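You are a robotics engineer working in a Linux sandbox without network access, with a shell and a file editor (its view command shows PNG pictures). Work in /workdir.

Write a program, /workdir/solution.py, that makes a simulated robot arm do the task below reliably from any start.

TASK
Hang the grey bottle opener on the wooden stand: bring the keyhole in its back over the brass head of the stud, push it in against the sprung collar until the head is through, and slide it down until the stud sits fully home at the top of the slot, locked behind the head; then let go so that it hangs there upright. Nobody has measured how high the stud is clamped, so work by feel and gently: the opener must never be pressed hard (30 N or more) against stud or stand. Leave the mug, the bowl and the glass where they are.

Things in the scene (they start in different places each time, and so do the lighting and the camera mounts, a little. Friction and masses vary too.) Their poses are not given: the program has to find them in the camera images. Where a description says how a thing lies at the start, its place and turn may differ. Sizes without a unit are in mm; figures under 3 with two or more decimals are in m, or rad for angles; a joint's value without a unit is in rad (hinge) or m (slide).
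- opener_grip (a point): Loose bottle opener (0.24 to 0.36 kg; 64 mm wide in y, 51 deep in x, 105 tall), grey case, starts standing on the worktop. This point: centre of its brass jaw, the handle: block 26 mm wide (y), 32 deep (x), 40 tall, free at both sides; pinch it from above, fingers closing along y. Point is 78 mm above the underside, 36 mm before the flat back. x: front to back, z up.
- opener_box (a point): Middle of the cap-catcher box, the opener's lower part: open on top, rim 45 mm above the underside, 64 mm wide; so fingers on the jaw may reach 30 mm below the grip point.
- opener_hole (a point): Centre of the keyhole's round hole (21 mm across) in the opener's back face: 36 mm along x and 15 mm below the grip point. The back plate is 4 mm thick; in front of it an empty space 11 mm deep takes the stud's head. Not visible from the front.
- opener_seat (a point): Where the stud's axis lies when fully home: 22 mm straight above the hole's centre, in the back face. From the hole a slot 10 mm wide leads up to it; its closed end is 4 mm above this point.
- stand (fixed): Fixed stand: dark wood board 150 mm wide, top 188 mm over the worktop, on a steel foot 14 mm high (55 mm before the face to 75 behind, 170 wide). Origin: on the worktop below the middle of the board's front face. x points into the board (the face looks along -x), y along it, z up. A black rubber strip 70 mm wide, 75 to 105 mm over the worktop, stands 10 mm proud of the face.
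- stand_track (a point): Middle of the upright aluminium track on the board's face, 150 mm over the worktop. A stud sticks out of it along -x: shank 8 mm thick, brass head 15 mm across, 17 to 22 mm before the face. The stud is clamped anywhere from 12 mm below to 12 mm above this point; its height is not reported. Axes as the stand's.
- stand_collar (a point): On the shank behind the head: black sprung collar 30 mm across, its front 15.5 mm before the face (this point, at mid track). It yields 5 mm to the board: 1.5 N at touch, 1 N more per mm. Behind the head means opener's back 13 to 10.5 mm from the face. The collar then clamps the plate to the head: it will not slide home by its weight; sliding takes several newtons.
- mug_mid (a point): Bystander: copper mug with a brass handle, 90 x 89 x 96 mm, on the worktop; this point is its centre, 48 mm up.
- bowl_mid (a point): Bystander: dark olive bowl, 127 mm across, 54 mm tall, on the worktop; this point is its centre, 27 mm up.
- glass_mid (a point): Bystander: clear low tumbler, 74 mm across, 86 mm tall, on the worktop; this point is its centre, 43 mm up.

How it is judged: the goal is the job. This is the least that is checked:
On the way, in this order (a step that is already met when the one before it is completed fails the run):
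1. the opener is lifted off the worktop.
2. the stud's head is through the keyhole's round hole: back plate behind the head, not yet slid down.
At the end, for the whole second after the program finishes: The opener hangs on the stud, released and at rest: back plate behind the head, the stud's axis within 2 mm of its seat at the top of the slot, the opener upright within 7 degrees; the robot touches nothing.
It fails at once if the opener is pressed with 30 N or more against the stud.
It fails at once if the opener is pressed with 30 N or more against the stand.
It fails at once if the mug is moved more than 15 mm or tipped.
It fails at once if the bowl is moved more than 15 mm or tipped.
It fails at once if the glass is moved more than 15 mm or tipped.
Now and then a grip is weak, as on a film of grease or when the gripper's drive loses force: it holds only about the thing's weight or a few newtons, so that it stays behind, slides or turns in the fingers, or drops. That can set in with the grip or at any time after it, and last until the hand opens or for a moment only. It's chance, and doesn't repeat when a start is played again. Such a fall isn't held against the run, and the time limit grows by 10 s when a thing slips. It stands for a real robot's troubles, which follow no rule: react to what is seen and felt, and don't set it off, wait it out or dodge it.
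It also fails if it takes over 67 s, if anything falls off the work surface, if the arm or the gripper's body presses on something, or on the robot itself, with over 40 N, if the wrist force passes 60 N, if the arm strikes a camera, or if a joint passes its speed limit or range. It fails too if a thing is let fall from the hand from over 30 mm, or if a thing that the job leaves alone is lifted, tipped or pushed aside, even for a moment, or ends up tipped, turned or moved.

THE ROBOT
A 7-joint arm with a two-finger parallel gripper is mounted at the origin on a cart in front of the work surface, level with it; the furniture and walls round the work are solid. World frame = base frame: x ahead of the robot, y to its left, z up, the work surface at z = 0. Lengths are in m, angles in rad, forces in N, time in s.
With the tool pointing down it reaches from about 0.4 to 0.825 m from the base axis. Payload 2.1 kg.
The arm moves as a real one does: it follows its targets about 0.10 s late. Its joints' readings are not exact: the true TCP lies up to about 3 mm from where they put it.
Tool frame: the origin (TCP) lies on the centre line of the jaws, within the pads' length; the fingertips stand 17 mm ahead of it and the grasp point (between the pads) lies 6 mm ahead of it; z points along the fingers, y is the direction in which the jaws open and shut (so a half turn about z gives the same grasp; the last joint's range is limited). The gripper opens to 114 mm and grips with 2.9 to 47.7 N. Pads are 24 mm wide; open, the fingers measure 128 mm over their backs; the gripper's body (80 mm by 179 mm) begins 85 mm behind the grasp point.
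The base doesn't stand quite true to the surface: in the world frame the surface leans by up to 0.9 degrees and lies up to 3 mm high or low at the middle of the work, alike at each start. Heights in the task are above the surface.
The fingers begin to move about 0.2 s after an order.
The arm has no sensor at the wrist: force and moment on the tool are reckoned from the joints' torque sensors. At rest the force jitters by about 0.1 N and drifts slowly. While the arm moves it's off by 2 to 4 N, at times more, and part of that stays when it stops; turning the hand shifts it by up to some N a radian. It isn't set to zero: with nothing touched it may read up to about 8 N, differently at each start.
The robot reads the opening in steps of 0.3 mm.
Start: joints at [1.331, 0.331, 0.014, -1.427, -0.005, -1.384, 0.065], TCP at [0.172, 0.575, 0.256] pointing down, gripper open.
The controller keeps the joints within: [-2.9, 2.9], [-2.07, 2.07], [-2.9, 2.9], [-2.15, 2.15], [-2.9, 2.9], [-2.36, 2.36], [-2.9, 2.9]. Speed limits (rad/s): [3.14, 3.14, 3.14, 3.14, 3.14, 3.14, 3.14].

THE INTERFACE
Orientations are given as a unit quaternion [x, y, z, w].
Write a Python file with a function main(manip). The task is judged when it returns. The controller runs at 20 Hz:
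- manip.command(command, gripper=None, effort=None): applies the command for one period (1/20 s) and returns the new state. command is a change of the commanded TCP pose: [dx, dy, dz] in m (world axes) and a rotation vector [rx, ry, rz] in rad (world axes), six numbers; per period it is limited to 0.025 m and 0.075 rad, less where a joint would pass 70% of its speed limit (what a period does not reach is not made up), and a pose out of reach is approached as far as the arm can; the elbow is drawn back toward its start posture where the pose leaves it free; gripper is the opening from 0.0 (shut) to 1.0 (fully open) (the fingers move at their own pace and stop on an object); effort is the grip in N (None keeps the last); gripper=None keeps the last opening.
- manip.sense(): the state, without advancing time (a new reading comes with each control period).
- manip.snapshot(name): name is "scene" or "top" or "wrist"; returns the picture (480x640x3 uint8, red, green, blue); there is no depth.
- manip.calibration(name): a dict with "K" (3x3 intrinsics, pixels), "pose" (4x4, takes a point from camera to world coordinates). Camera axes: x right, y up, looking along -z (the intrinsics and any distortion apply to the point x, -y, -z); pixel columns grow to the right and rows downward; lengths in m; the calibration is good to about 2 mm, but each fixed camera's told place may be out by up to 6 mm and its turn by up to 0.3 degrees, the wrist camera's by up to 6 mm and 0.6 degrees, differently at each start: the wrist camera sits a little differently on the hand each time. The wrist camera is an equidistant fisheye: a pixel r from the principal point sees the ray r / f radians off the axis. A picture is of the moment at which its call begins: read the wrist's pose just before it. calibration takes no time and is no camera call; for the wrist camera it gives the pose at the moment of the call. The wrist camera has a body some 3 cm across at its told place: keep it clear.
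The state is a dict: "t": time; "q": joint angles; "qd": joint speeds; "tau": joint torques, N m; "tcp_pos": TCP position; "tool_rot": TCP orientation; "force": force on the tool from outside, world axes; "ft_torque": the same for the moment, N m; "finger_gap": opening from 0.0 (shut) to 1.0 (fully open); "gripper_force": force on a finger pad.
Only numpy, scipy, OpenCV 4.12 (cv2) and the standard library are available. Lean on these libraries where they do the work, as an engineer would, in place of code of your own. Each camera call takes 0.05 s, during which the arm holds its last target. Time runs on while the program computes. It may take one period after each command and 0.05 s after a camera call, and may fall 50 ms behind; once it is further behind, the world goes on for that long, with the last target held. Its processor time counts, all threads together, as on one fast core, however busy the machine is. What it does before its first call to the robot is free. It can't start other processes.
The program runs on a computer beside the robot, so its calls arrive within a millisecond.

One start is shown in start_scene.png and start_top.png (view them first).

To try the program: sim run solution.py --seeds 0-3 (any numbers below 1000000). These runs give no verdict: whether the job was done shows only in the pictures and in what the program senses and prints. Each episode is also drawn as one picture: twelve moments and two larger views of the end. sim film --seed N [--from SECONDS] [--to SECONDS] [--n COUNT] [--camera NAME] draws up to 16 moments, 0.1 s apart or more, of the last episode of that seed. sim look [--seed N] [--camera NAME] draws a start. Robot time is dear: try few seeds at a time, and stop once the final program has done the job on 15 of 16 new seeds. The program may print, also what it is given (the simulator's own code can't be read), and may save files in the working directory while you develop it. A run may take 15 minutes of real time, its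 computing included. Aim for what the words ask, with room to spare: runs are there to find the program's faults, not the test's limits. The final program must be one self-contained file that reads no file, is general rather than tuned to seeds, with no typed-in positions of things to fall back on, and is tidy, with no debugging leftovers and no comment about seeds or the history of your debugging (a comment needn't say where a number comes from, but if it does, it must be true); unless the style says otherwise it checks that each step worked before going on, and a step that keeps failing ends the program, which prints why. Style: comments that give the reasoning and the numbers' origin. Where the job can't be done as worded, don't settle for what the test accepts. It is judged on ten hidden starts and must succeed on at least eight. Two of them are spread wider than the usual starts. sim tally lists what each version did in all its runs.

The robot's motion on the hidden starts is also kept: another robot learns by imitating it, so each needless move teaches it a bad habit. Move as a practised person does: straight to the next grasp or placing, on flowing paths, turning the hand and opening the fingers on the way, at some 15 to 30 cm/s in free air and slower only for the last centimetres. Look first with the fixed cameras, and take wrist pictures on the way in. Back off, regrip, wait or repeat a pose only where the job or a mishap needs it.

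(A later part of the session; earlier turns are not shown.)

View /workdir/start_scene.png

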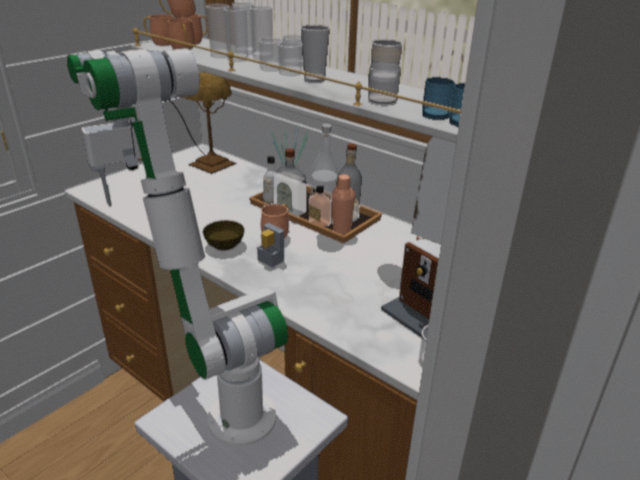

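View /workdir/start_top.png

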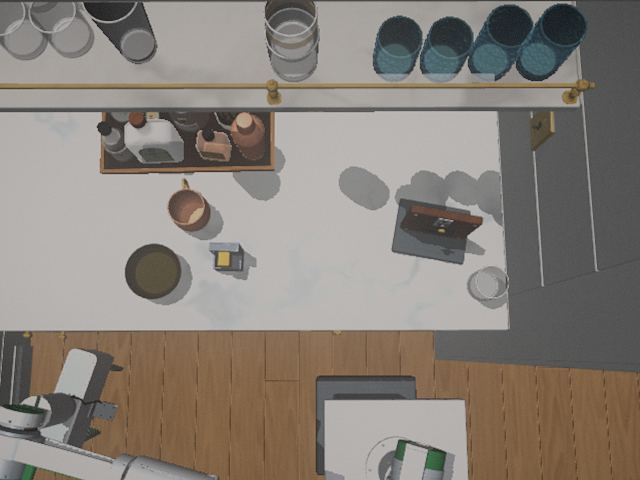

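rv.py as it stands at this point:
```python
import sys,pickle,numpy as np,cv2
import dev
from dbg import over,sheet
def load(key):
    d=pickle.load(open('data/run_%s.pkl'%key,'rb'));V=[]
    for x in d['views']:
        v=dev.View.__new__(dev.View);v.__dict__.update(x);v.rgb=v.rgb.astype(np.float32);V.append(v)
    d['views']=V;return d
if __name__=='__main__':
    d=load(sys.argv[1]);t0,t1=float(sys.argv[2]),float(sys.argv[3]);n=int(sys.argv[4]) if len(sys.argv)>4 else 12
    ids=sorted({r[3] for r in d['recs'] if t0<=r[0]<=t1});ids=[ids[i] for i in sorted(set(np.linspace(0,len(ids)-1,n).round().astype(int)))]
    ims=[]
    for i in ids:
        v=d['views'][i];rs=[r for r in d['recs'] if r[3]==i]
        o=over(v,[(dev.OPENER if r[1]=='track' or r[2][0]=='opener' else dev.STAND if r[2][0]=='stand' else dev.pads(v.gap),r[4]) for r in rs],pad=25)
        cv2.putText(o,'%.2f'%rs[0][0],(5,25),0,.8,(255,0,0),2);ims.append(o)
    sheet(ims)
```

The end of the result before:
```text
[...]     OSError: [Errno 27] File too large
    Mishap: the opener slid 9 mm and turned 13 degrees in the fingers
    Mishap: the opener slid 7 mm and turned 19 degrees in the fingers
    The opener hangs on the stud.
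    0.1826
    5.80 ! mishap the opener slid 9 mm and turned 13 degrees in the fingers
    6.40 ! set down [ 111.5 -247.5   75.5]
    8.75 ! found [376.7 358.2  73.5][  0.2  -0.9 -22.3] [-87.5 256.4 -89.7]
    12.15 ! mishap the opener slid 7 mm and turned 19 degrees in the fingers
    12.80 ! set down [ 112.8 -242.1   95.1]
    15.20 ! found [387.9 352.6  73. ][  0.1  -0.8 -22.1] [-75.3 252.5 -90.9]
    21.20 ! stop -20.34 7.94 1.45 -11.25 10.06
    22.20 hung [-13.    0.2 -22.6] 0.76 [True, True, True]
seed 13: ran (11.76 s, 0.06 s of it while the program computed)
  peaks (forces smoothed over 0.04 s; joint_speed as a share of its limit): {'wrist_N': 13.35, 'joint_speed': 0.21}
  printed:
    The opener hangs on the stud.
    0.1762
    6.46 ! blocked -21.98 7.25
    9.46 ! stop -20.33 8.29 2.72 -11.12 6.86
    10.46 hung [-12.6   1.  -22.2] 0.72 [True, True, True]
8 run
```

```bash
cd /workdir; echo 7; awk '$1>2.5' data/run_0.2006.txt; echo 12; awk '$1>3 && $1<21.3' data/run_0.1826.txt | grep -v -E "observe|creep"; for k in 0.1886 0.1762; do echo $k;  awk '$1>3.5 && $1<7.2' data/run_$k.txt; done; echo 10; awk '$1>5' data/run_0.1866.txt
```

```bash
cd /workdir; sim film --seed 7 --from 5.5 --to 8.5 --n 16 --camera wrist; ls -t pics | head -3
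```

```text
7
2.63 observe opener 0.95 [0.1 0.5 1.1][-0.2 -0.  -0.6]
2.88 observe opener 0.93 [0.1 0.2 1. ][-0.1  0.  -0.4]
2.88 at grasp [ 0.9 -1.   0.3][ 0.1  0.1 -0. ] [ 3.3  0.  -3.3][ 0.3  0.2 -0.4] [543.7 358.4  75.8][-0.2 -0.7 -8.7]
3.48 track 0.98 [-0.6 -0.1  0.7][-0.1  0.2 -0.1] [0.1 0.1 0.3][0.1 0.1 0.2] 45.00
3.73 track 0.97 [0. 0. 0.][-0.  -0.  -0.1] [0.1 0.1 0.3][0.1 0.1 0.2] 45.00
3.98 track 0.96 [0.  0.1 0. ][-0. -0. -0.] [0.1 0.1 0.3][0.1 0.1 0.2] 45.00
4.23 track 0.99 [ 0.   0.1 -0.1][ 0. -0. -0.] [0.1 0.1 0.3][0.1 0.1 0.2] 45.00
4.48 track 0.99 [ 0.   0.  -0.1][ 0. -0. -0.] [0.1 0.1 0.3][0.1 0.1 0.2] 45.00
4.73 track 0.94 [-0.   0.  -0.2][ 0.  -0.  -0.1] [0.1 0.1 0.4][0.1 0.1 0.2] 45.00
4.73 observe stand 0.90 [-2.1  0.4 -0.3][-0.3 -0.1 -0.1]
4.98 track 0.92 [-0.   0.1 -0.2][ 0. -0. -0.] [0.1 0.1 0.4][0.1 0.1 0.2] 45.00
4.98 observe stand 0.92 [-0.3  0.2  0.7][ 0.1  0.  -0. ]
5.23 track 0.93 [-0.   0.1 -0.1][ 0.  -0.1 -0. ] [0.1 0.1 0.4][0.1 0.1 0.2] 45.00
5.23 observe stand 0.95 [ 0.2 -0.  -0.2][-0.1  0.1  0.3]
5.23 stud 0.82 0.76 [-19.4   0.  138.7] 0.60
5.48 track 0.92 [0.1 0.1 0.3][ 0.1 -0.  -0.1] [0.1 0.1 0.4][0.1 0.1 0.2] 45.00
5.48 observe stand 0.96 [ 0.   0.1 -0.3][-0.   0.   0.2]
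5.48 stud 0.85 0.80 [-19.4  -0.  138.8] 0.56
5.73 track 0.92 [0.  0.1 0.3][-0. -0. -0.] [0.1 0.1 0.4][0.1 0.1 0.2] 45.00
5.73 observe stand 0.88 [-0.2 -0.  -0.4][-0.1  0.  -0. ]
5.73 stud 0.87 1.00 [-19.4  -0.1 138.7] 0.55
5.98 track 0.90 [0.  0.1 0.2][ 0. -0.  0.] [0.1 0.1 0.4][0.1 0.1 0.2] 45.00
5.98 observe stand 0.89 [-0.2 -0.2  0.2][ 0.2  0.  -0. ]
5.98 stud 0.86 1.00 [-19.6   0.3 139.3] 0.50
6.23 track 0.86 [0.  0.1 0.1][ 0.  -0.1  0. ] [0.1 0.1 0.4][0.2 0.1 0.2] 45.00
6.23 observe stand 0.90 [-0.1  0.1  0.2][-0.4 -0.  -0.2]
6.48 track 0.62 [0.  0.1 0. ][-0.  -0.1  0. ] [0.1 0.1 0.4][0.4 0.1 0.2] 45.00
6.53 observe stand 0.96 [-0.2 -0.1  0.5][-0.2 -0.  -0.1]
6.58 creep [-26.   0.   0.] [-24.9  -0.9  -1.6] [1.  0.1 0. ]
6.63 creep [-25.   0.   0.] [-25.3  -0.8  -1.5] [2.  0.1 0.2]
6.68 creep [-24.   0.   0.] [-25.9  -0.6  -1.3] [3.  0.8 0.3]
6.84 track 0.61 [-0.2  0.1  0.7][0.  0.7 0.1] [0.1 0.1 0.3][0.4 0.2 0.2] 45.00
6.84 creep [-23.   0.   0.] [-24.8  -0.4  -0.9] [ 2.5  1.2 -0.7]
6.89 creep [-22.   0.   0.] [-22.2  -0.   -0.4] [ 2.   0.5 -1.5]
6.94 creep [-21.   0.   0.] [-21.4   0.2  -0.4] [ 1.7 -0.6 -1.3]
6.99 creep [-20.   0.   0.] [-20.9   0.4  -0.4] [ 0.9 -1.5 -1. ]
7.09 track 0.74 [-10.9   0.4   3.5][-0.3 22.2 -0. ] [0.8 0.3 1.2][0.6 1.8 0.2] 45.00
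7.09 creep [-19.   0.   0.] [-36.8   0.1  -9.8] [ 0.7 -1.1 -1.2]
7.09 ! mishap the opener slid 10 mm and turned 19 degrees in the fingers
7.14 track 0.62 [-10.    0.3   2.1][-0.6 19.1  0.1] [0.6 0.3 1. ][0.6 1.3 0.3] 45.00
7.14 ! set down [ -23.4 -168.8   78.2]
7.39 track 0.65 [-10.1   0.7   1.6][-0.9 19.3  0. ] [0.6 0.2 0.9][0.6 1.3 0.2] 45.05
7.49 ! while recovering the hand ran into something
7.89 observe opener 0.51 [ 6.4 -4.7 -2. ][-1.1 -2.7 -0.3]
7.89 best_fit [0.41] 0.31
9.74 observe opener 0.11 [19.1 -4.8  2.8][1.3 0.4 0.7]
12
3.25 track 0.97 [-0.4 -0.1  0.7][-0.   0.1 -0.3] [0.1 0.1 0.3][0.1 0.1 0.2] 45.00
3.50 track 0.96 [ 0.   0.  -0.1][ 0.1 -0.1 -0.1] [0.1 0.1 0.3][0.2 0.1 0.2] 45.00
3.75 track 0.97 [0.  0.1 0.1][-0.  -0.  -0.1] [0.1 0.1 0.3][0.1 0.1 0.2] 45.00
4.00 track 0.95 [0.  0.1 0.1][-0. -0. -0.] [0.1 0.1 0.3][0.1 0.1 0.2] 45.00
4.25 track 0.94 [-0.   0.1  0.1][-0.  0. -0.] [0.1 0.1 0.3][0.1 0.1 0.2] 45.00
4.25 stud 0.79 0.72 [-19.5  -0.  152.5] 0.54
4.50 track 0.94 [-0.   0.1 -0. ][ 0. -0.  0.] [0.1 0.1 0.4][0.1 0.1 0.2] 45.00
4.50 stud 0.81 0.91 [-19.8  -0.  152. ] 0.48
4.75 track 0.97 [-0.   0.1 -0.1][ 0. -0.  0.] [0.1 0.1 0.3][0.1 0.1 0.2] 45.00
4.75 stud 0.84 0.96 [-19.7  -0.5 152.2] 0.47
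5.00 track 0.92 [-0.   0.1 -0.1][-0.  -0.   0.1] [0.1 0.1 0.3][0.1 0.1 0.2] 45.00
5.00 stud 0.86 0.91 [-19.5  -0.6 152.1] 0.45
5.25 track 0.94 [0.  0.1 0.1][-0. -0. -0.] [0.1 0.1 0.4][0.1 0.1 0.2] 45.00
5.50 track 0.78 [0.  0.1 0.1][-0.1 -0.  -0. ] [0.1 0.1 0.4][0.2 0.1 0.2] 32.58
5.80 track 0.84 [-3.2  0.6 -8.4][-0.2 12.9 -0.2] [0.1 0.2 0.5][0.4 0.1 0.1] 45.00
5.80 ! mishap the opener slid 9 mm and turned 13 degrees in the fingers
5.85 track 0.87 [-3.2  0.3 -8.4][ 0.3 12.9 -0.2] [0.1 0.2 0.5][0.4 0.1 0.1] 45.00
6.10 track 0.86 [-3.2  0.6 -8.3][ 0.2 12.9 -0.2] [0.1 0.2 0.5][0.4 0.1 0.1] 45.00
6.35 track 0.88 [-3.3  0.5 -8.5][ 0.2 12.9 -0.2] [0.1 0.2 0.5][0.4 0.1 0.1] 45.00
6.40 ! set down [ 111.5 -247.5   75.5]
6.60 track 0.62 [-3.   0.9 -8.3][-0.2 12.4 -0.1] [0.4 0.2 0.6][0.4 0.8 0.3] 45.00
6.85 track 0.93 [-3.3  0.5 -8.5][ 0.6 12.9 -0.3] [0.1 0.2 0.5][0.4 0.1 0.1] 45.00
7.10 track 0.77 [-3.3  1.  -8.3][-0.2 12.9 -0.2] [0.1 0.2 0.5][0.4 0.1 0.1] 45.00
7.35 track 0.90 [ 1.2  0.3 -3.4][-0.2  6.5 -0.2] [0.1 0.1 0.4][0.2 0.1 0.2] 45.00
7.60 track 0.89 [ 1.2  0.1 -3.8][ 0.1  6.5 -0.2] [0.1 0.1 0.4][0.2 0.1 0.2] 45.00
7.85 track 0.97 [ 1.2 -0.  -4.3][ 0.1  6.4 -0.5] [0.1 0.1 0.4][0.2 0.1 0.2] 45.00
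8.10 track 0.96 [ 1.1 -0.  -4.5][ 0.2  6.3 -0.4] [0.1 0.1 0.4][0.2 0.1 0.2] 45.00
8.35 track 0.94 [ 1.2 -0.  -4. ][ 0.   6.4 -0.4] [0.1 0.1 0.4][0.2 0.1 0.2] 45.00
8.75 ! found [376.7 358.2  73.5][  0.2  -0.9 -22.3] [-87.5 256.4 -89.7]
9.05 at grasp [2.3 2.1 0.7][-0.   1.4 -0. ] [ 0.9 -0.8 -6.1][ 0.1 -0.2 -0.2] [376.6 358.2  73.7][  0.2  -0.9 -22.4]
9.65 track 0.97 [-0.1 -0.1  0.4][-0.1  0.1 -0.5] [0.1 0.1 0.3][0.1 0.1 0.2] 44.99
9.90 track 0.96 [ 0.1 -0.  -0.1][ 0.2  0.4 -0. ] [0.1 0.1 0.3][0.2 0.1 0.2] 45.00
10.15 track 0.94 [ 0.2 -0.  -0.6][0.2 2.4 0. ] [0.1 0.1 0.4][0.2 0.1 0.2] 45.00
10.40 track 0.89 [ 0.2  0.  -0.7][0.2 2.9 0.1] [0.1 0.1 0.4][0.2 0.1 0.2] 44.99
10.65 track 0.91 [ 0.2  0.  -0.8][0.2 3.4 0. ] [0.1 0.1 0.3][0.2 0.1 0.2] 45.00
10.65 stud 0.80 0.72 [-19.5  -0.6 151.9] 0.39
10.90 track 0.98 [ 0.2  0.  -0.8][0.2 3.8 0. ] [0.1 0.1 0.4][0.2 0.1 0.2] 45.00
10.90 stud 0.83 0.98 [-19.5  -0.6 152.3] 0.37
11.15 track 0.96 [ 0.2  0.1 -0.6][0.2 3.9 0. ] [0.1 0.1 0.4][0.2 0.1 0.2] 45.00
11.15 stud 0.85 1.00 [-19.5  -0.7 152.4] 0.37
11.40 track 0.95 [ 0.3  0.  -0.7][0.2 4.6 0. ] [0.1 0.1 0.4][0.2 0.1 0.2] 45.00
11.40 stud 0.85 0.91 [-19.4  -0.7 152.4] 0.35
11.65 track 0.94 [ 0.3  0.1 -0.4][ 0.3  4.8 -0.1] [0.1 0.1 0.3][0.2 0.1 0.2] 45.00
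11.65 stud 0.86 1.00 [-19.5  -0.4 152.8] 0.33
11.90 track 0.73 [ 0.3  0.1 -0.4][0.1 4.8 0.1] [0.1 0.1 0.4][0.3 0.1 0.2] 45.00
12.15 track 0.72 [-6.4 -0.2  5.5][ 0.4 21.4  0.1] [0.8 0.2 1.1][0.4 1.7 0.2] 45.00
12.15 ! mishap the opener slid 7 mm and turned 19 degrees in the fingers
12.20 track 0.76 [-5.9 -0.2  4. ][ 0.3 19.2  0.1] [0.6 0.2 0.9][0.4 1.3 0.2] 45.00
12.45 track 0.68 [-5.5 -0.2  4.3][ 0.3 19.2  0.1] [0.6 0.2 0.8][0.4 1.3 0.2] 45.00
12.70 track 0.70 [-5.1 -0.2  4.1][ 0.2 19.4 -0. ] [0.6 0.2 0.8][0.5 1.3 0.2] 45.00
12.80 ! set down [ 112.8 -242.1   95.1]
12.95 track 0.72 [-4.9 -0.4  4.3][-0.7 19.3  0.1] [0.6 0.2 0.8][0.5 1.3 0.2] 45.00
13.20 track 0.71 [-4.8 -0.2  4.2][ 0.2 19.4  0.1] [0.6 0.2 0.9][0.5 1.3 0.2] 45.00
13.45 track 0.75 [-4.  -0.3  3.6][-0.1 19.6 -0. ] [0.6 0.3 0.9][0.7 1.3 0.2] 45.00
13.70 track 0.73 [-3.6 -0.2  3.4][-0.8 19.6  0.2] [0.6 0.2 0.8][0.4 1.3 0.3] 45.00
13.95 track 0.75 [-3.5 -0.2  3.3][-0.9 19.6 -0.1] [0.6 0.2 0.8][0.4 1.3 0.3] 45.00
14.20 track 0.75 [-3.5 -0.1  3.5][-1.1 19.6 -0. ] [0.6 0.2 0.8][0.4 1.3 0.3] 45.00
14.45 track 0.75 [-3.4 -0.2  3.4][-0.9 19.5  0.1] [0.6 0.2 0.8][0.4 1.3 0.3] 45.00
14.70 track 0.73 [-3.3  0.2  3.4][ 0.4 19.7 -0.1] [0.6 0.2 0.8][0.3 1.3 0.3] 45.00
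15.20 ! found [387.9 352.6  73. ][  0.1  -0.8 -22.1] [-75.3 252.5 -90.9]
15.75 at grasp [ 3.7  0.8 -0.6][-0.5 -0.5  0.3] [ 0.9 -0.9 -6.1][ 0.1 -0.2 -0.2] [387.6 352.9  73.8][  0.1  -0.9 -22.1]
16.35 track 0.96 [-0.1 -0.1  0.6][ 0.4  0.1 -0.1] [0.1 0.1 0.3][0.1 0.1 0.2] 44.98
16.60 track 0.94 [ 0.  -0.  -0.3][ 0.  -0.1 -0.1] [0.1 0.1 0.4][0.2 0.1 0.2] 44.98
16.85 track 0.96 [0. 0. 0.][-0.  -0.  -0.1] [0.1 0.1 0.3][0.1 0.1 0.2] 44.97
17.10 track 0.96 [-0.   0.1 -0.2][-0.  -0.1 -0.1] [0.1 0.1 0.3][0.1 0.1 0.2] 44.98
17.35 track 0.94 [-0.   0.  -0.1][-0.  -0.1  0. ] [0.1 0.1 0.4][0.1 0.1 0.2] 44.98
17.35 stud 0.79 0.87 [-19.5  -0.4 153.1] 0.30
17.60 track 0.92 [-0.1  0.  -0.2][-0.  -0.1  0. ] [0.1 0.1 0.4][0.1 0.1 0.2] 44.98
17.60 stud 0.81 0.76 [-19.5  -0.4 152.8] 0.30
17.85 track 0.95 [-0.   0.  -0.1][ 0. -0. -0.] [0.1 0.1 0.3][0.1 0.1 0.2] 44.98
17.85 stud 0.84 0.85 [-19.5  -0.4 152.9] 0.29
18.10 track 0.93 [-0.1  0.  -0.2][-0. -0.  0.] [0.1 0.1 0.4][0.1 0.1 0.2] 44.98
18.10 stud 0.86 1.00 [-19.5  -0.5 152.8] 0.29
18.35 track 0.92 [-0.   0.1 -0.1][ 0.  -0.  -0.1] [0.1 0.1 0.4][0.1 0.1 0.2] 44.98
18.60 track 0.79 [-0.1  0.  -0.1][-0.  0.  0.] [0.1 0.1 0.4][0.2 0.2 0.2] 44.98
18.85 track 0.67 [-0.   0.  -0.3][ 0.  -0.2 -0. ] [0.1 0.1 0.4][0.3 0.2 0.2] 44.98
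19.10 track 0.63 [-0.   0.  -0.4][-0.  -0.2  0. ] [0.1 0.1 0.4][0.3 0.2 0.2] 44.98
19.35 track 0.68 [-0.1  0.  -0.2][-0.1 -0.1  0.1] [0.2 0.2 0.4][0.3 0.3 0.2] 44.98
19.60 track 0.73 [-0.1 -0.  -0.2][-0.2 -0.   0.1] [0.2 0.2 0.4][0.4 0.3 0.2] 44.98
19.85 track 0.76 [-0.1 -0.1 -0. ][-0.3  0.1  0. ] [0.2 0.2 0.4][0.4 0.3 0.2] 44.98
20.10 track 0.87 [-0.3 -0.1  0.2][-0.4  0.4  0.1] [0.2 0.2 0.4][0.5 0.4 0.3] 44.97
20.35 track 0.89 [-0.4 -0.1  0.4][-0.4  0.4  0.1] [0.2 0.2 0.4][0.5 0.4 0.3] 44.97
20.60 track 0.89 [-0.5 -0.3  0.3][-0.7  0.6  0.2] [0.3 0.4 0.4][0.8 0.4 0.3] 44.97
20.85 track 0.93 [-0.6 -0.2  0.2][-0.6  0.7  0.2] [0.3 0.4 0.4][0.9 0.4 0.4] 44.97
21.10 track 0.89 [-0.7 -0.2  0.2][-0.6  0.7  0.3] [0.3 0.5 0.4][1.  0.4 0.4] 44.97
21.20 ! stop -20.34 7.94 1.45 -11.25 10.06
0.1886
3.67 track 0.96 [0.1 0.1 0.2][ 0.   0.1 -0.1] [0.1 0.1 0.4][0.1 0.1 0.2] 44.95
3.92 track 0.96 [0.1 0.  0.2][ 0.   0.1 -0. ] [0.1 0.1 0.3][0.1 0.1 0.2] 44.95
4.17 track 0.97 [0.1 0.  0.2][ 0.   0.1 -0. ] [0.1 0.1 0.3][0.1 0.1 0.2] 44.95
4.42 track 0.97 [0.1 0.  0.2][ 0.   0.1 -0. ] [0.1 0.1 0.4][0.1 0.1 0.2] 44.95
4.67 track 0.96 [0.1 0.1 0.3][ 0.1  0.1 -0.1] [0.1 0.1 0.4][0.1 0.1 0.2] 44.95
4.67 observe stand 0.88 [8.5 5.9 1.1][ 2.1 -1.3  0.4]
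4.67 stud 0.72 0.70 [-19.8  -0.1 132.8] 0.73
4.92 track 0.97 [0.1 0.1 0.4][ 0.   0.1 -0.1] [0.1 0.1 0.4][0.1 0.1 0.2] 44.95
4.92 observe stand 0.80 [ 0.3  0.6 -1.2][-0.7 -0.6 -0. ]
4.92 stud 0.78 0.85 [-19.5  -0.7 134.2] 0.70
5.17 track 0.96 [ 0.1 -0.   0.4][ 0.1  0.1 -0.1] [0.1 0.1 0.3][0.1 0.1 0.2] 44.95
5.17 observe stand 0.69 [-0.7  1.2  1.4][-0.5  0.1 -0. ]
5.17 stud 0.80 1.00 [-20.   -0.8 134.7] 0.65
5.42 track 0.97 [0.1 0.  0.6][ 0.1  0.1 -0.2] [0.1 0.1 0.3][0.1 0.1 0.2] 44.95
5.42 observe stand 0.80 [ 0.  -0.9 -1.4][-0.1 -0.6 -0.2]
5.67 track 0.93 [0.1 0.  0.5][ 0.   0.1 -0.1] [0.1 0.1 0.3][0.2 0.1 0.2] 44.95
5.67 observe stand 0.97 [-0.5  1.1  0.1][-0.2 -0.2  0. ]
5.82 creep [-26.   0.   0.] [-30.6  -3.3  -3. ] [ 0.6 -0.4 -0.4]
5.92 track 0.84 [0.  0.  0.5][ 0.1  0.2 -0. ] [0.1 0.1 0.3][0.2 0.2 0.3] 44.95
5.92 creep [-25.   0.   0.] [-27.2  -1.   -1.7] [ 0.9 -0.6 -0.7]
5.97 creep [-24.   0.   0.] [-25.3   0.1  -1. ] [ 0.9 -0.3 -0.7]
6.02 creep [-23.   0.   0.] [-23.9   0.9  -0.4] [-0.7  0.2 -0.5]
6.07 creep [-22.   0.   0.] [-22.7   1.2   0. ] [-1.3  0.5 -0.9]
6.17 track 0.81 [0.1 0.  0.3][ 0.1  0.  -0. ] [0.1 0.1 0.4][0.2 0.1 0.2] 44.95
6.17 creep [-21.   0.   0.] [-22.5   0.6   0. ] [-2.1  0.1 -1.2]
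6.22 creep [-20.   0.   0.] [-22.5   0.7  -0.2] [-3.8 -0.3 -0.8]
6.27 creep [-19.   0.   0.] [-22.5   1.2  -0.3] [-4.9 -0.7 -0.3]
6.32 creep [-18.   0.   0.] [-22.4   1.8  -0.4] [-6.3 -1.1  0.2]
6.32 ! blocked -22.41 6.27
6.42 track 0.80 [0.  0.1 0.2][ 0.1 -0.1  0. ] [0.1 0.1 0.4][0.2 0.1 0.2] 44.95
6.57 creep [-26.    0.    3.5] [-22.5   2.2   0.6] [-3.6 -0.3 -1.1]
6.67 track 0.81 [0.1 0.  0.3][ 0.1  0.  -0. ] [0.1 0.1 0.4][0.2 0.2 0.2] 44.95
6.67 creep [-25.    0.    3.5] [-22.4   1.1   3.2] [-2.5  0.8 -0.9]
6.72 creep [-24.    0.    3.5] [-22.2  -0.2   3.5] [-1.8  1.2 -2.1]
6.77 creep [-23.    0.    3.5] [-21.2  -0.6   3.8] [-1.7  0.5 -3.1]
6.82 creep [-22.    0.    3.5] [-20.   -0.4   3.8] [-2.   1.1 -3. ]
6.92 track 0.76 [ 0.4  0.  -0.1][-0.1 -0.7 -0.1] [0.1 0.1 0.4][0.2 0.2 0.2] 44.95
6.92 creep [-21.    0.    3.5] [-19.4  -0.5   3.7] [-1.9  1.6 -3.6]
6.97 creep [-20.    0.    3.5] [-19.5  -0.5   3.8] [-1.5  1.9 -3.2]
7.02 creep [-19.    0.    3.5] [-19.9  -0.6   4.2] [-1.8  1.5 -2.5]
7.07 creep [-18.    0.    3.5] [-20.3  -1.1   4.6] [-1.9  1.5 -1.9]
7.17 track 0.81 [0.2 0.1 0.1][ 0.  -0.3 -0.2] [0.1 0.1 0.4][0.2 0.2 0.3] 44.95
7.17 creep [-17.    0.    3.5] [-18.1  -1.1   4.7] [-1.6  1.5 -2. ]
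0.1762
3.71 track 0.96 [-0.   0.  -0.1][-0. -0. -0.] [0.1 0.1 0.3][0.1 0.1 0.2] 45.00
3.96 track 0.90 [-0.   0.  -0.3][ 0.  -0.  -0.1] [0.1 0.1 0.4][0.1 0.1 0.2] 44.99
4.21 track 0.97 [-0.   0.  -0.1][ 0.  -0.  -0.1] [0.1 0.1 0.3][0.1 0.1 0.2] 45.00
4.46 track 0.97 [ 0.   0.1 -0. ][-0.  -0.  -0.1] [0.1 0.1 0.3][0.1 0.1 0.2] 45.00
4.46 observe stand 0.94 [-3.5  0.   1.6][ 1.7 -0.7  0.6]
4.46 stud 0.82 1.00 [-19.8  -0.1 146.4] 0.56
4.71 track 0.94 [ 0.   0.1 -0.1][ 0.  -0.  -0.1] [0.1 0.1 0.3][0.1 0.1 0.2] 45.00
4.71 observe stand 0.95 [ 0.1  0.1 -0.2][-0.3 -0.4 -0.1]
4.71 stud 0.82 0.98 [-19.8  -0.5 147.5] 0.52
4.96 track 0.93 [ 0.   0.1 -0. ][ 0.1 -0.  -0.2] [0.1 0.1 0.4][0.1 0.1 0.3] 45.00
4.96 observe stand 0.85 [ 0.2 -0.5 -2.2][-0.4 -0.5  0.2]
4.96 stud 0.84 0.89 [-19.4  -1.  147.1] 0.51
5.21 track 0.96 [0.  0.1 0.1][ 0.  -0.  -0.2] [0.1 0.1 0.4][0.1 0.1 0.2] 45.00
5.21 observe stand 0.90 [ 0.  -0.4 -0.5][ 0.  -0.1 -0.1]
5.21 stud 0.84 1.00 [-19.6  -0.5 147.9] 0.46
5.46 track 0.94 [0.  0.1 0.1][ 0.  -0.1 -0.1] [0.1 0.1 0.4][0.2 0.1 0.2] 45.00
5.46 observe stand 0.93 [-0.1  0.   0.6][-0.3 -0.1 -0.2]
5.71 track 0.91 [ 0.1  0.1 -0.3][ 0.1 -0.2 -0.2] [0.1 0.1 0.4][0.2 0.1 0.2] 45.00
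5.71 observe stand 0.98 [-0.1  0.   0.4][-0.2 -0.1 -0.1]
5.76 creep [-26.   0.   0.] [-24.5   1.7  -0.8] [ 0.6  1.  -1.5]
5.81 creep [-25.   0.   0.] [-24.4   1.7  -0.2] [ 1.2  1.3 -0.9]
5.86 creep [-24.   0.   0.] [-24.9   1.1  -0. ] [ 0.4  1.3 -0.5]
5.96 track 0.88 [ 0.1  0.1 -0.1][-0.  -0.1 -0.2] [0.1 0.1 0.4][0.2 0.1 0.2] 45.00
5.96 creep [-23.   0.   0.] [-24.1  -0.    0. ] [-1.   1.2 -0.2]
6.01 creep [-22.   0.   0.] [-22.9   0.1   0.2] [-1.5  1.   0.1]
6.06 creep [-21.   0.   0.] [-22.2   0.3   0.3] [-0.4  1.  -0. ]
6.11 creep [-20.   0.   0.] [-22.1   0.2   0.2] [-1.   1.2 -0. ]
6.21 track 0.85 [ 0.   0.1 -0.1][ 0.  -0.2 -0.1] [0.1 0.1 0.4][0.2 0.1 0.2] 44.99
6.21 creep [-19.   0.   0.] [-22.    0.4  -0.5] [-2.5  1.3  0.5]
6.26 creep [-18.   0.   0.] [-22.    1.   -0.7] [-3.5  0.6  1. ]
6.31 creep [-17.   0.   0.] [-22.    1.5  -0.8] [-4.3  0.3  1.6]
6.36 creep [-16.   0.   0.] [-21.9   1.6  -1. ] [-5.6  0.3  2.3]
6.46 track 0.83 [-0.   0.1 -0.2][ 0.  -0.3 -0.1] [0.1 0.1 0.4][0.2 0.1 0.2] 45.00
6.46 creep [-15.   0.   0.] [-22.    1.8  -1.8] [-7.3  0.1  2.7]
6.46 ! blocked -21.98 7.25
6.71 track 0.85 [ 0.   0.1 -0.1][ 0.  -0.1 -0.1] [0.1 0.1 0.4][0.2 0.1 0.2] 45.00
6.76 creep [-26.    0.    3.5] [-22.1   1.2   0.5] [-1.5  0.2 -1.1]
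6.81 creep [-25.    0.    3.5] [-22.2   0.6   1.9] [-0.5 -0.3 -1.5]
6.86 creep [-24.    0.    3.5] [-22.2  -0.1   3. ] [ 0.6 -1.  -1.4]
6.96 track 0.89 [0.1 0.1 0. ][ 0.  -0.1 -0.2] [0.1 0.1 0.4][0.2 0.1 0.2] 45.00
6.96 creep [-23.    0.    3.5] [-22.2  -1.9   3. ] [ 0.6 -0.5 -1.2]
7.01 creep [-22.    0.    3.5] [-22.5  -1.9   2.9] [ 0.7  0.1 -0.7]
7.06 creep [-21.    0.    3.5] [-22.7  -1.5   2.8] [ 2.1  0.6 -0.2]
7.11 creep [-20.    0.    3.5] [-22.7  -1.2   2.8] [ 2.5  1.  -0.5]
10
5.10 track 0.97 [0.1 0.  0.2][-0.   0.  -0.2] [0.1 0.1 0.3][0.1 0.1 0.2] 44.97
5.10 observe stand 0.96 [0.4 0.9 0.8][-0.1 -0.1 -0. ]
5.10 stud 0.86 0.98 [-19.7  -0.1 155.3] 0.57
5.35 track 0.97 [0.1 0.  0.2][-0.   0.  -0.2] [0.1 0.1 0.3][0.1 0.1 0.2] 44.98
5.35 observe stand 0.87 [ 0.4 -0.  -0.4][-0.1 -0.1 -0.1]
5.35 stud 0.86 0.87 [-19.7   0.1 155.4] 0.55
5.60 track 0.97 [0.1 0.  0.3][-0.   0.1 -0.1] [0.1 0.1 0.3][0.1 0.1 0.2] 44.97
5.60 observe stand 0.88 [0.3 0.1 0.3][-0.  -0.1 -0.3]
5.85 track 0.96 [0.1 0.  0.2][-0.   0.  -0.1] [0.1 0.1 0.3][0.2 0.1 0.2] 44.98
5.85 observe stand 0.70 [-1.9  0.2  1.3][-0.2  0.4 -0.2]
6.10 track 0.90 [0.1 0.  0.2][-0.  -0.  -0.1] [0.1 0.1 0.3][0.2 0.1 0.2] 44.98
6.10 creep [-26.   0.   0.] [-24.9   1.   -0.1] [ 0.2 -0.  -0.5]
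6.15 creep [-25.   0.   0.] [-24.5   0.8   0.1] [ 0.5 -0.3 -0.8]
6.20 creep [-24.   0.   0.] [-24.7   0.6   0.2] [ 0.  -0.8 -0.7]
6.25 creep [-23.   0.   0.] [-25.3  -0.1   0. ] [-0.9 -0.1 -0.8]
6.35 track 0.89 [0.1 0.  0.2][ 0.  -0.  -0.2] [0.1 0.1 0.4][0.2 0.1 0.2] 44.98
6.35 creep [-22.   0.   0.] [-23.7  -0.6  -0.2] [-1.3  0.  -0.6]
6.40 creep [-21.   0.   0.] [-22.5  -0.5  -0. ] [-1.5 -0.1  0.2]
6.45 creep [-20.   0.   0.] [-21.8  -0.4   0.1] [-1.6  0.5  0.6]
6.50 creep [-19.   0.   0.] [-21.3  -0.5  -0. ] [-1.8  0.1  1.1]
6.60 track 0.93 [0.1 0.1 0.2][-0.  -0.  -0.2] [0.1 0.1 0.4][0.2 0.1 0.2] 44.98
6.60 creep [-18.   0.   0.] [-18.7  -0.3  -0. ] [-1.2 -0.6  1.7]
6.65 creep [-17.   0.   0.] [-17.8  -0.3   0. ] [-0.2 -1.   1.3]
6.70 creep [-16.   0.   0.] [-17.4  -0.2   0. ] [-0.2 -1.4  0.8]
6.75 creep [-15.   0.   0.] [-16.3  -0.1  -0. ] [-0.7 -0.9  0.8]
6.85 track 0.94 [0.1 0.  0.1][ 0.  -0.1 -0.2] [0.1 0.1 0.4][0.2 0.2 0.3] 44.97
6.85 creep [-14.   0.   0.] [-15.1  -0.1  -0.2] [-0.6 -0.9  0.5]
6.90 creep [-13.   0.   0.] [-14.8  -0.   -0.5] [-1.3 -1.2  0.3]
6.95 creep [-12.   0.   0.] [-14.5   0.1  -0.5] [-2.5 -1.3  0.5]
7.00 creep [-11.   0.   0.] [-14.    0.6  -0.7] [-2.9 -1.6  0.3]
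7.10 track 0.97 [0.1 0.1 0.2][ 0.  -0.1 -0.1] [0.1 0.1 0.4][0.2 0.2 0.3] 44.97
7.10 creep [-10.   0.   0.] [-12.7   1.5  -0.8] [-3.4 -1.8 -0. ]
7.15 creep [-9.4  0.   0. ] [-12.2   1.5  -0.8] [-3.8 -1.7  0.2]
7.20 creep [-9.3 -0.5 -2.1] [-11.8   1.5  -0.9] [-4.1 -1.1  0.5]
7.25 creep [-9.3 -0.9 -3.4] [-11.5   1.4  -1.4] [-4.7 -0.8  1.3]
7.35 track 0.96 [0.  0.  0.1][-0.  -0.1 -0.1] [0.2 0.2 0.4][0.4 0.3 0.3] 44.97
7.35 creep [-9.3 -1.3 -4.7] [-10.2   1.3  -2.2] [-5.2 -1.5  2.6]
7.40 creep [-9.6 -1.7 -6. ] [-10.2   1.3  -2.8] [-6.3 -1.5  3.8]
7.45 creep [-9.9 -2.1 -7.3] [-10.2   1.3  -3.5] [-7.4 -0.5  4.4]
7.50 creep [-10.2  -2.5  -8.6] [-10.2   1.2  -4.7] [-7.  -0.6  4.4]
7.60 track 0.94 [0.  0.  0.2][-0.1 -0.1 -0.1] [0.2 0.2 0.4][0.4 0.3 0.3] 44.97
7.60 creep [-10.5  -2.9  -9.9] [-10.6   0.6  -7.5] [-6.7 -1.7  3.9]
7.65 creep [-10.8  -3.  -11.2] [-10.8   0.3  -8.3] [-7.  -1.9  3. ]
7.70 creep [-10.9  -3.  -12.5] [-10.6   0.1  -9. ] [-6.1 -1.4  2.5]
7.75 creep [-11.2  -3.  -13.8] [-10.8  -0.  -10.1] [-4.7 -1.2  2.7]
7.85 track 0.95 [0.  0.1 0.2][-0.1 -0.2 -0.1] [0.2 0.2 0.4][0.5 0.3 0.3] 44.97
7.85 creep [-11.3  -3.  -15.1] [-10.9  -0.2 -12.3] [-4.4 -0.8  2.2]
7.90 creep [-11.5  -2.9 -16.4] [-11.1  -0.3 -13. ] [-5.1 -1.1  1.8]
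7.95 creep [-11.6  -2.9 -17.7] [-10.9  -0.3 -13.6] [-5.5 -1.4  2.6]
8.00 creep [-11.8  -2.8 -19. ] [-11.   -0.3 -14.6] [-5.5 -1.5  3. ]
8.10 track 0.94 [0.  0.1 0.2][-0.1 -0.2 -0.1] [0.2 0.2 0.4][0.6 0.3 0.3] 44.97
8.10 creep [-11.9  -2.7 -20.3] [-11.2  -0.2 -17.2] [-5.2 -1.9  3.3]
8.15 creep [-12.   -2.6 -20.9] [-11.3  -0.2 -18. ] [-5.2 -0.9  3.3]
8.20 creep [-12.1  -2.6 -21.5] [-11.3  -0.2 -18.5] [-5.  -0.2  3.2]
8.25 creep [-12.2  -2.5 -22.1] [-11.2  -0.2 -19. ] [-5.1 -0.5  3.5]
8.35 track 0.95 [0.  0.  0.2][-0.1 -0.2 -0.1] [0.2 0.3 0.4][0.6 0.3 0.3] 44.97
8.35 creep [-12.3  -2.5 -22.7] [-11.4  -0.1 -20.2] [-4.9 -0.5  3.9]
8.40 creep [-12.3  -2.4 -23.3] [-11.4  -0.1 -20.5] [-4.3 -0.3  4. ]
8.45 creep [-12.4  -2.4 -23.9] [-11.4  -0.  -20.9] [-4.3 -0.1  3.9]
8.50 creep [-12.5  -2.4 -24.5] [-11.4  -0.  -21.4] [-4.6 -0.3  3.8]
8.60 track 0.93 [-0.   0.   0.2][-0.2 -0.2 -0.1] [0.2 0.3 0.4][0.7 0.3 0.3] 44.97
8.60 creep [-12.5  -2.4 -25.1] [-11.4   0.  -22.3] [-4.8 -0.7  3.9]
8.65 creep [-12.6  -2.4 -25.7] [-11.2   0.  -22.4] [-5.3 -1.1  6.3]
8.70 creep [-12.7  -2.4 -26.3] [-11.1   0.  -22.5] [-6.3 -1.3  9.4]
8.70 ! stop -22.46 9.39 3.85 -11.14 6.28
9.15 observe opener 0.90 [-1.4 -0.2 -0.7][-0.5 -1.2  0.2]
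9.40 observe opener 0.94 [ 0.3  0.2 -0.3][ 0.6 -0.3 -0.3]
9.65 observe opener 0.86 [-0.1 -0.3 -1.5][ 0.6  0.3 -0.2]
9.70 hung [-12.   -0.1 -22.9] 1.29 [True, True, True]
```

```text
picture: /workdir/pics/part_0_7.png
part_0_7.png
film_23_13.png
film_23_12.png
```

View /workdir/pics/part_0_7.png

```bash
cd /workdir; python3 rv.py 0.2006 6.2 8 9; sim film --seed 12 --from 11.6 --to 13 --n 8 --camera wrist
```

View /workdir/m.png

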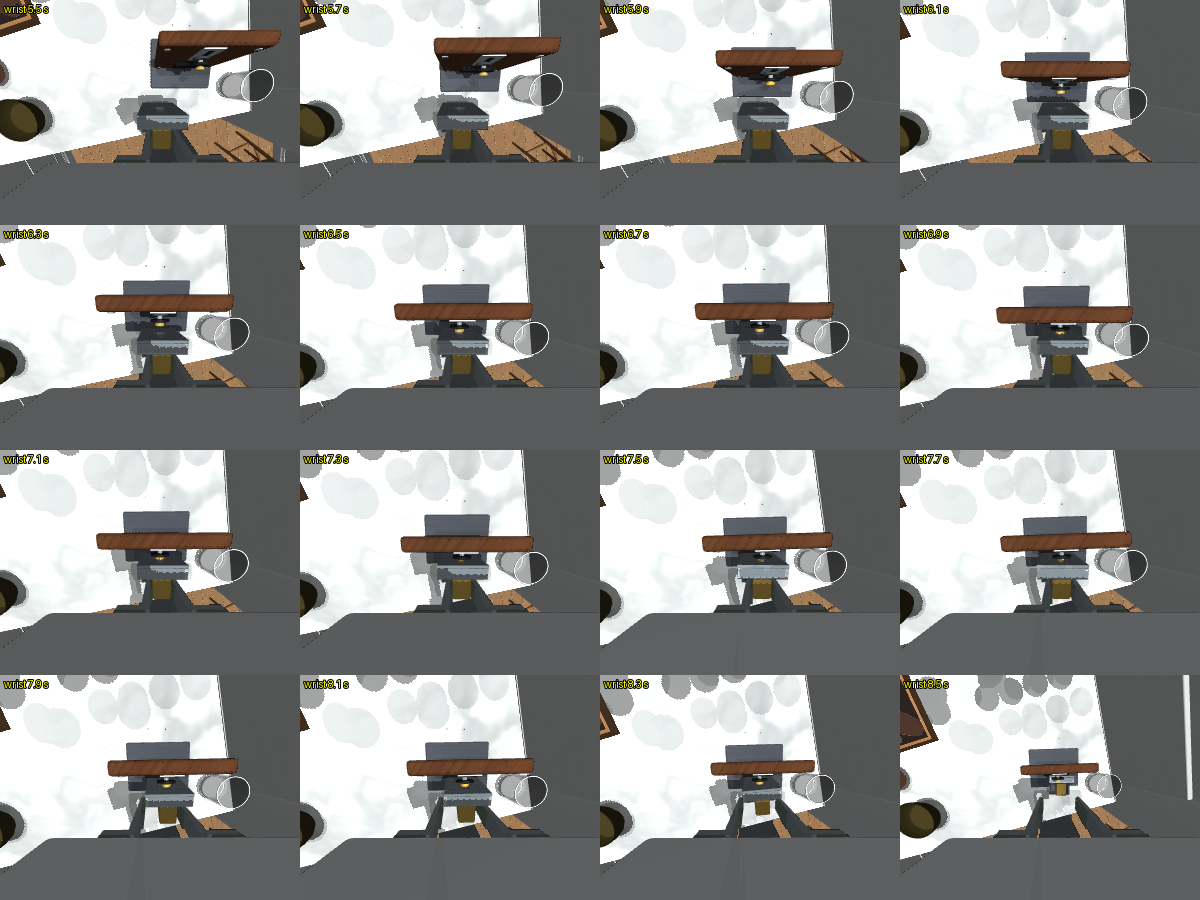

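```text
picture: /workdir/pics/part_1_12.png
```

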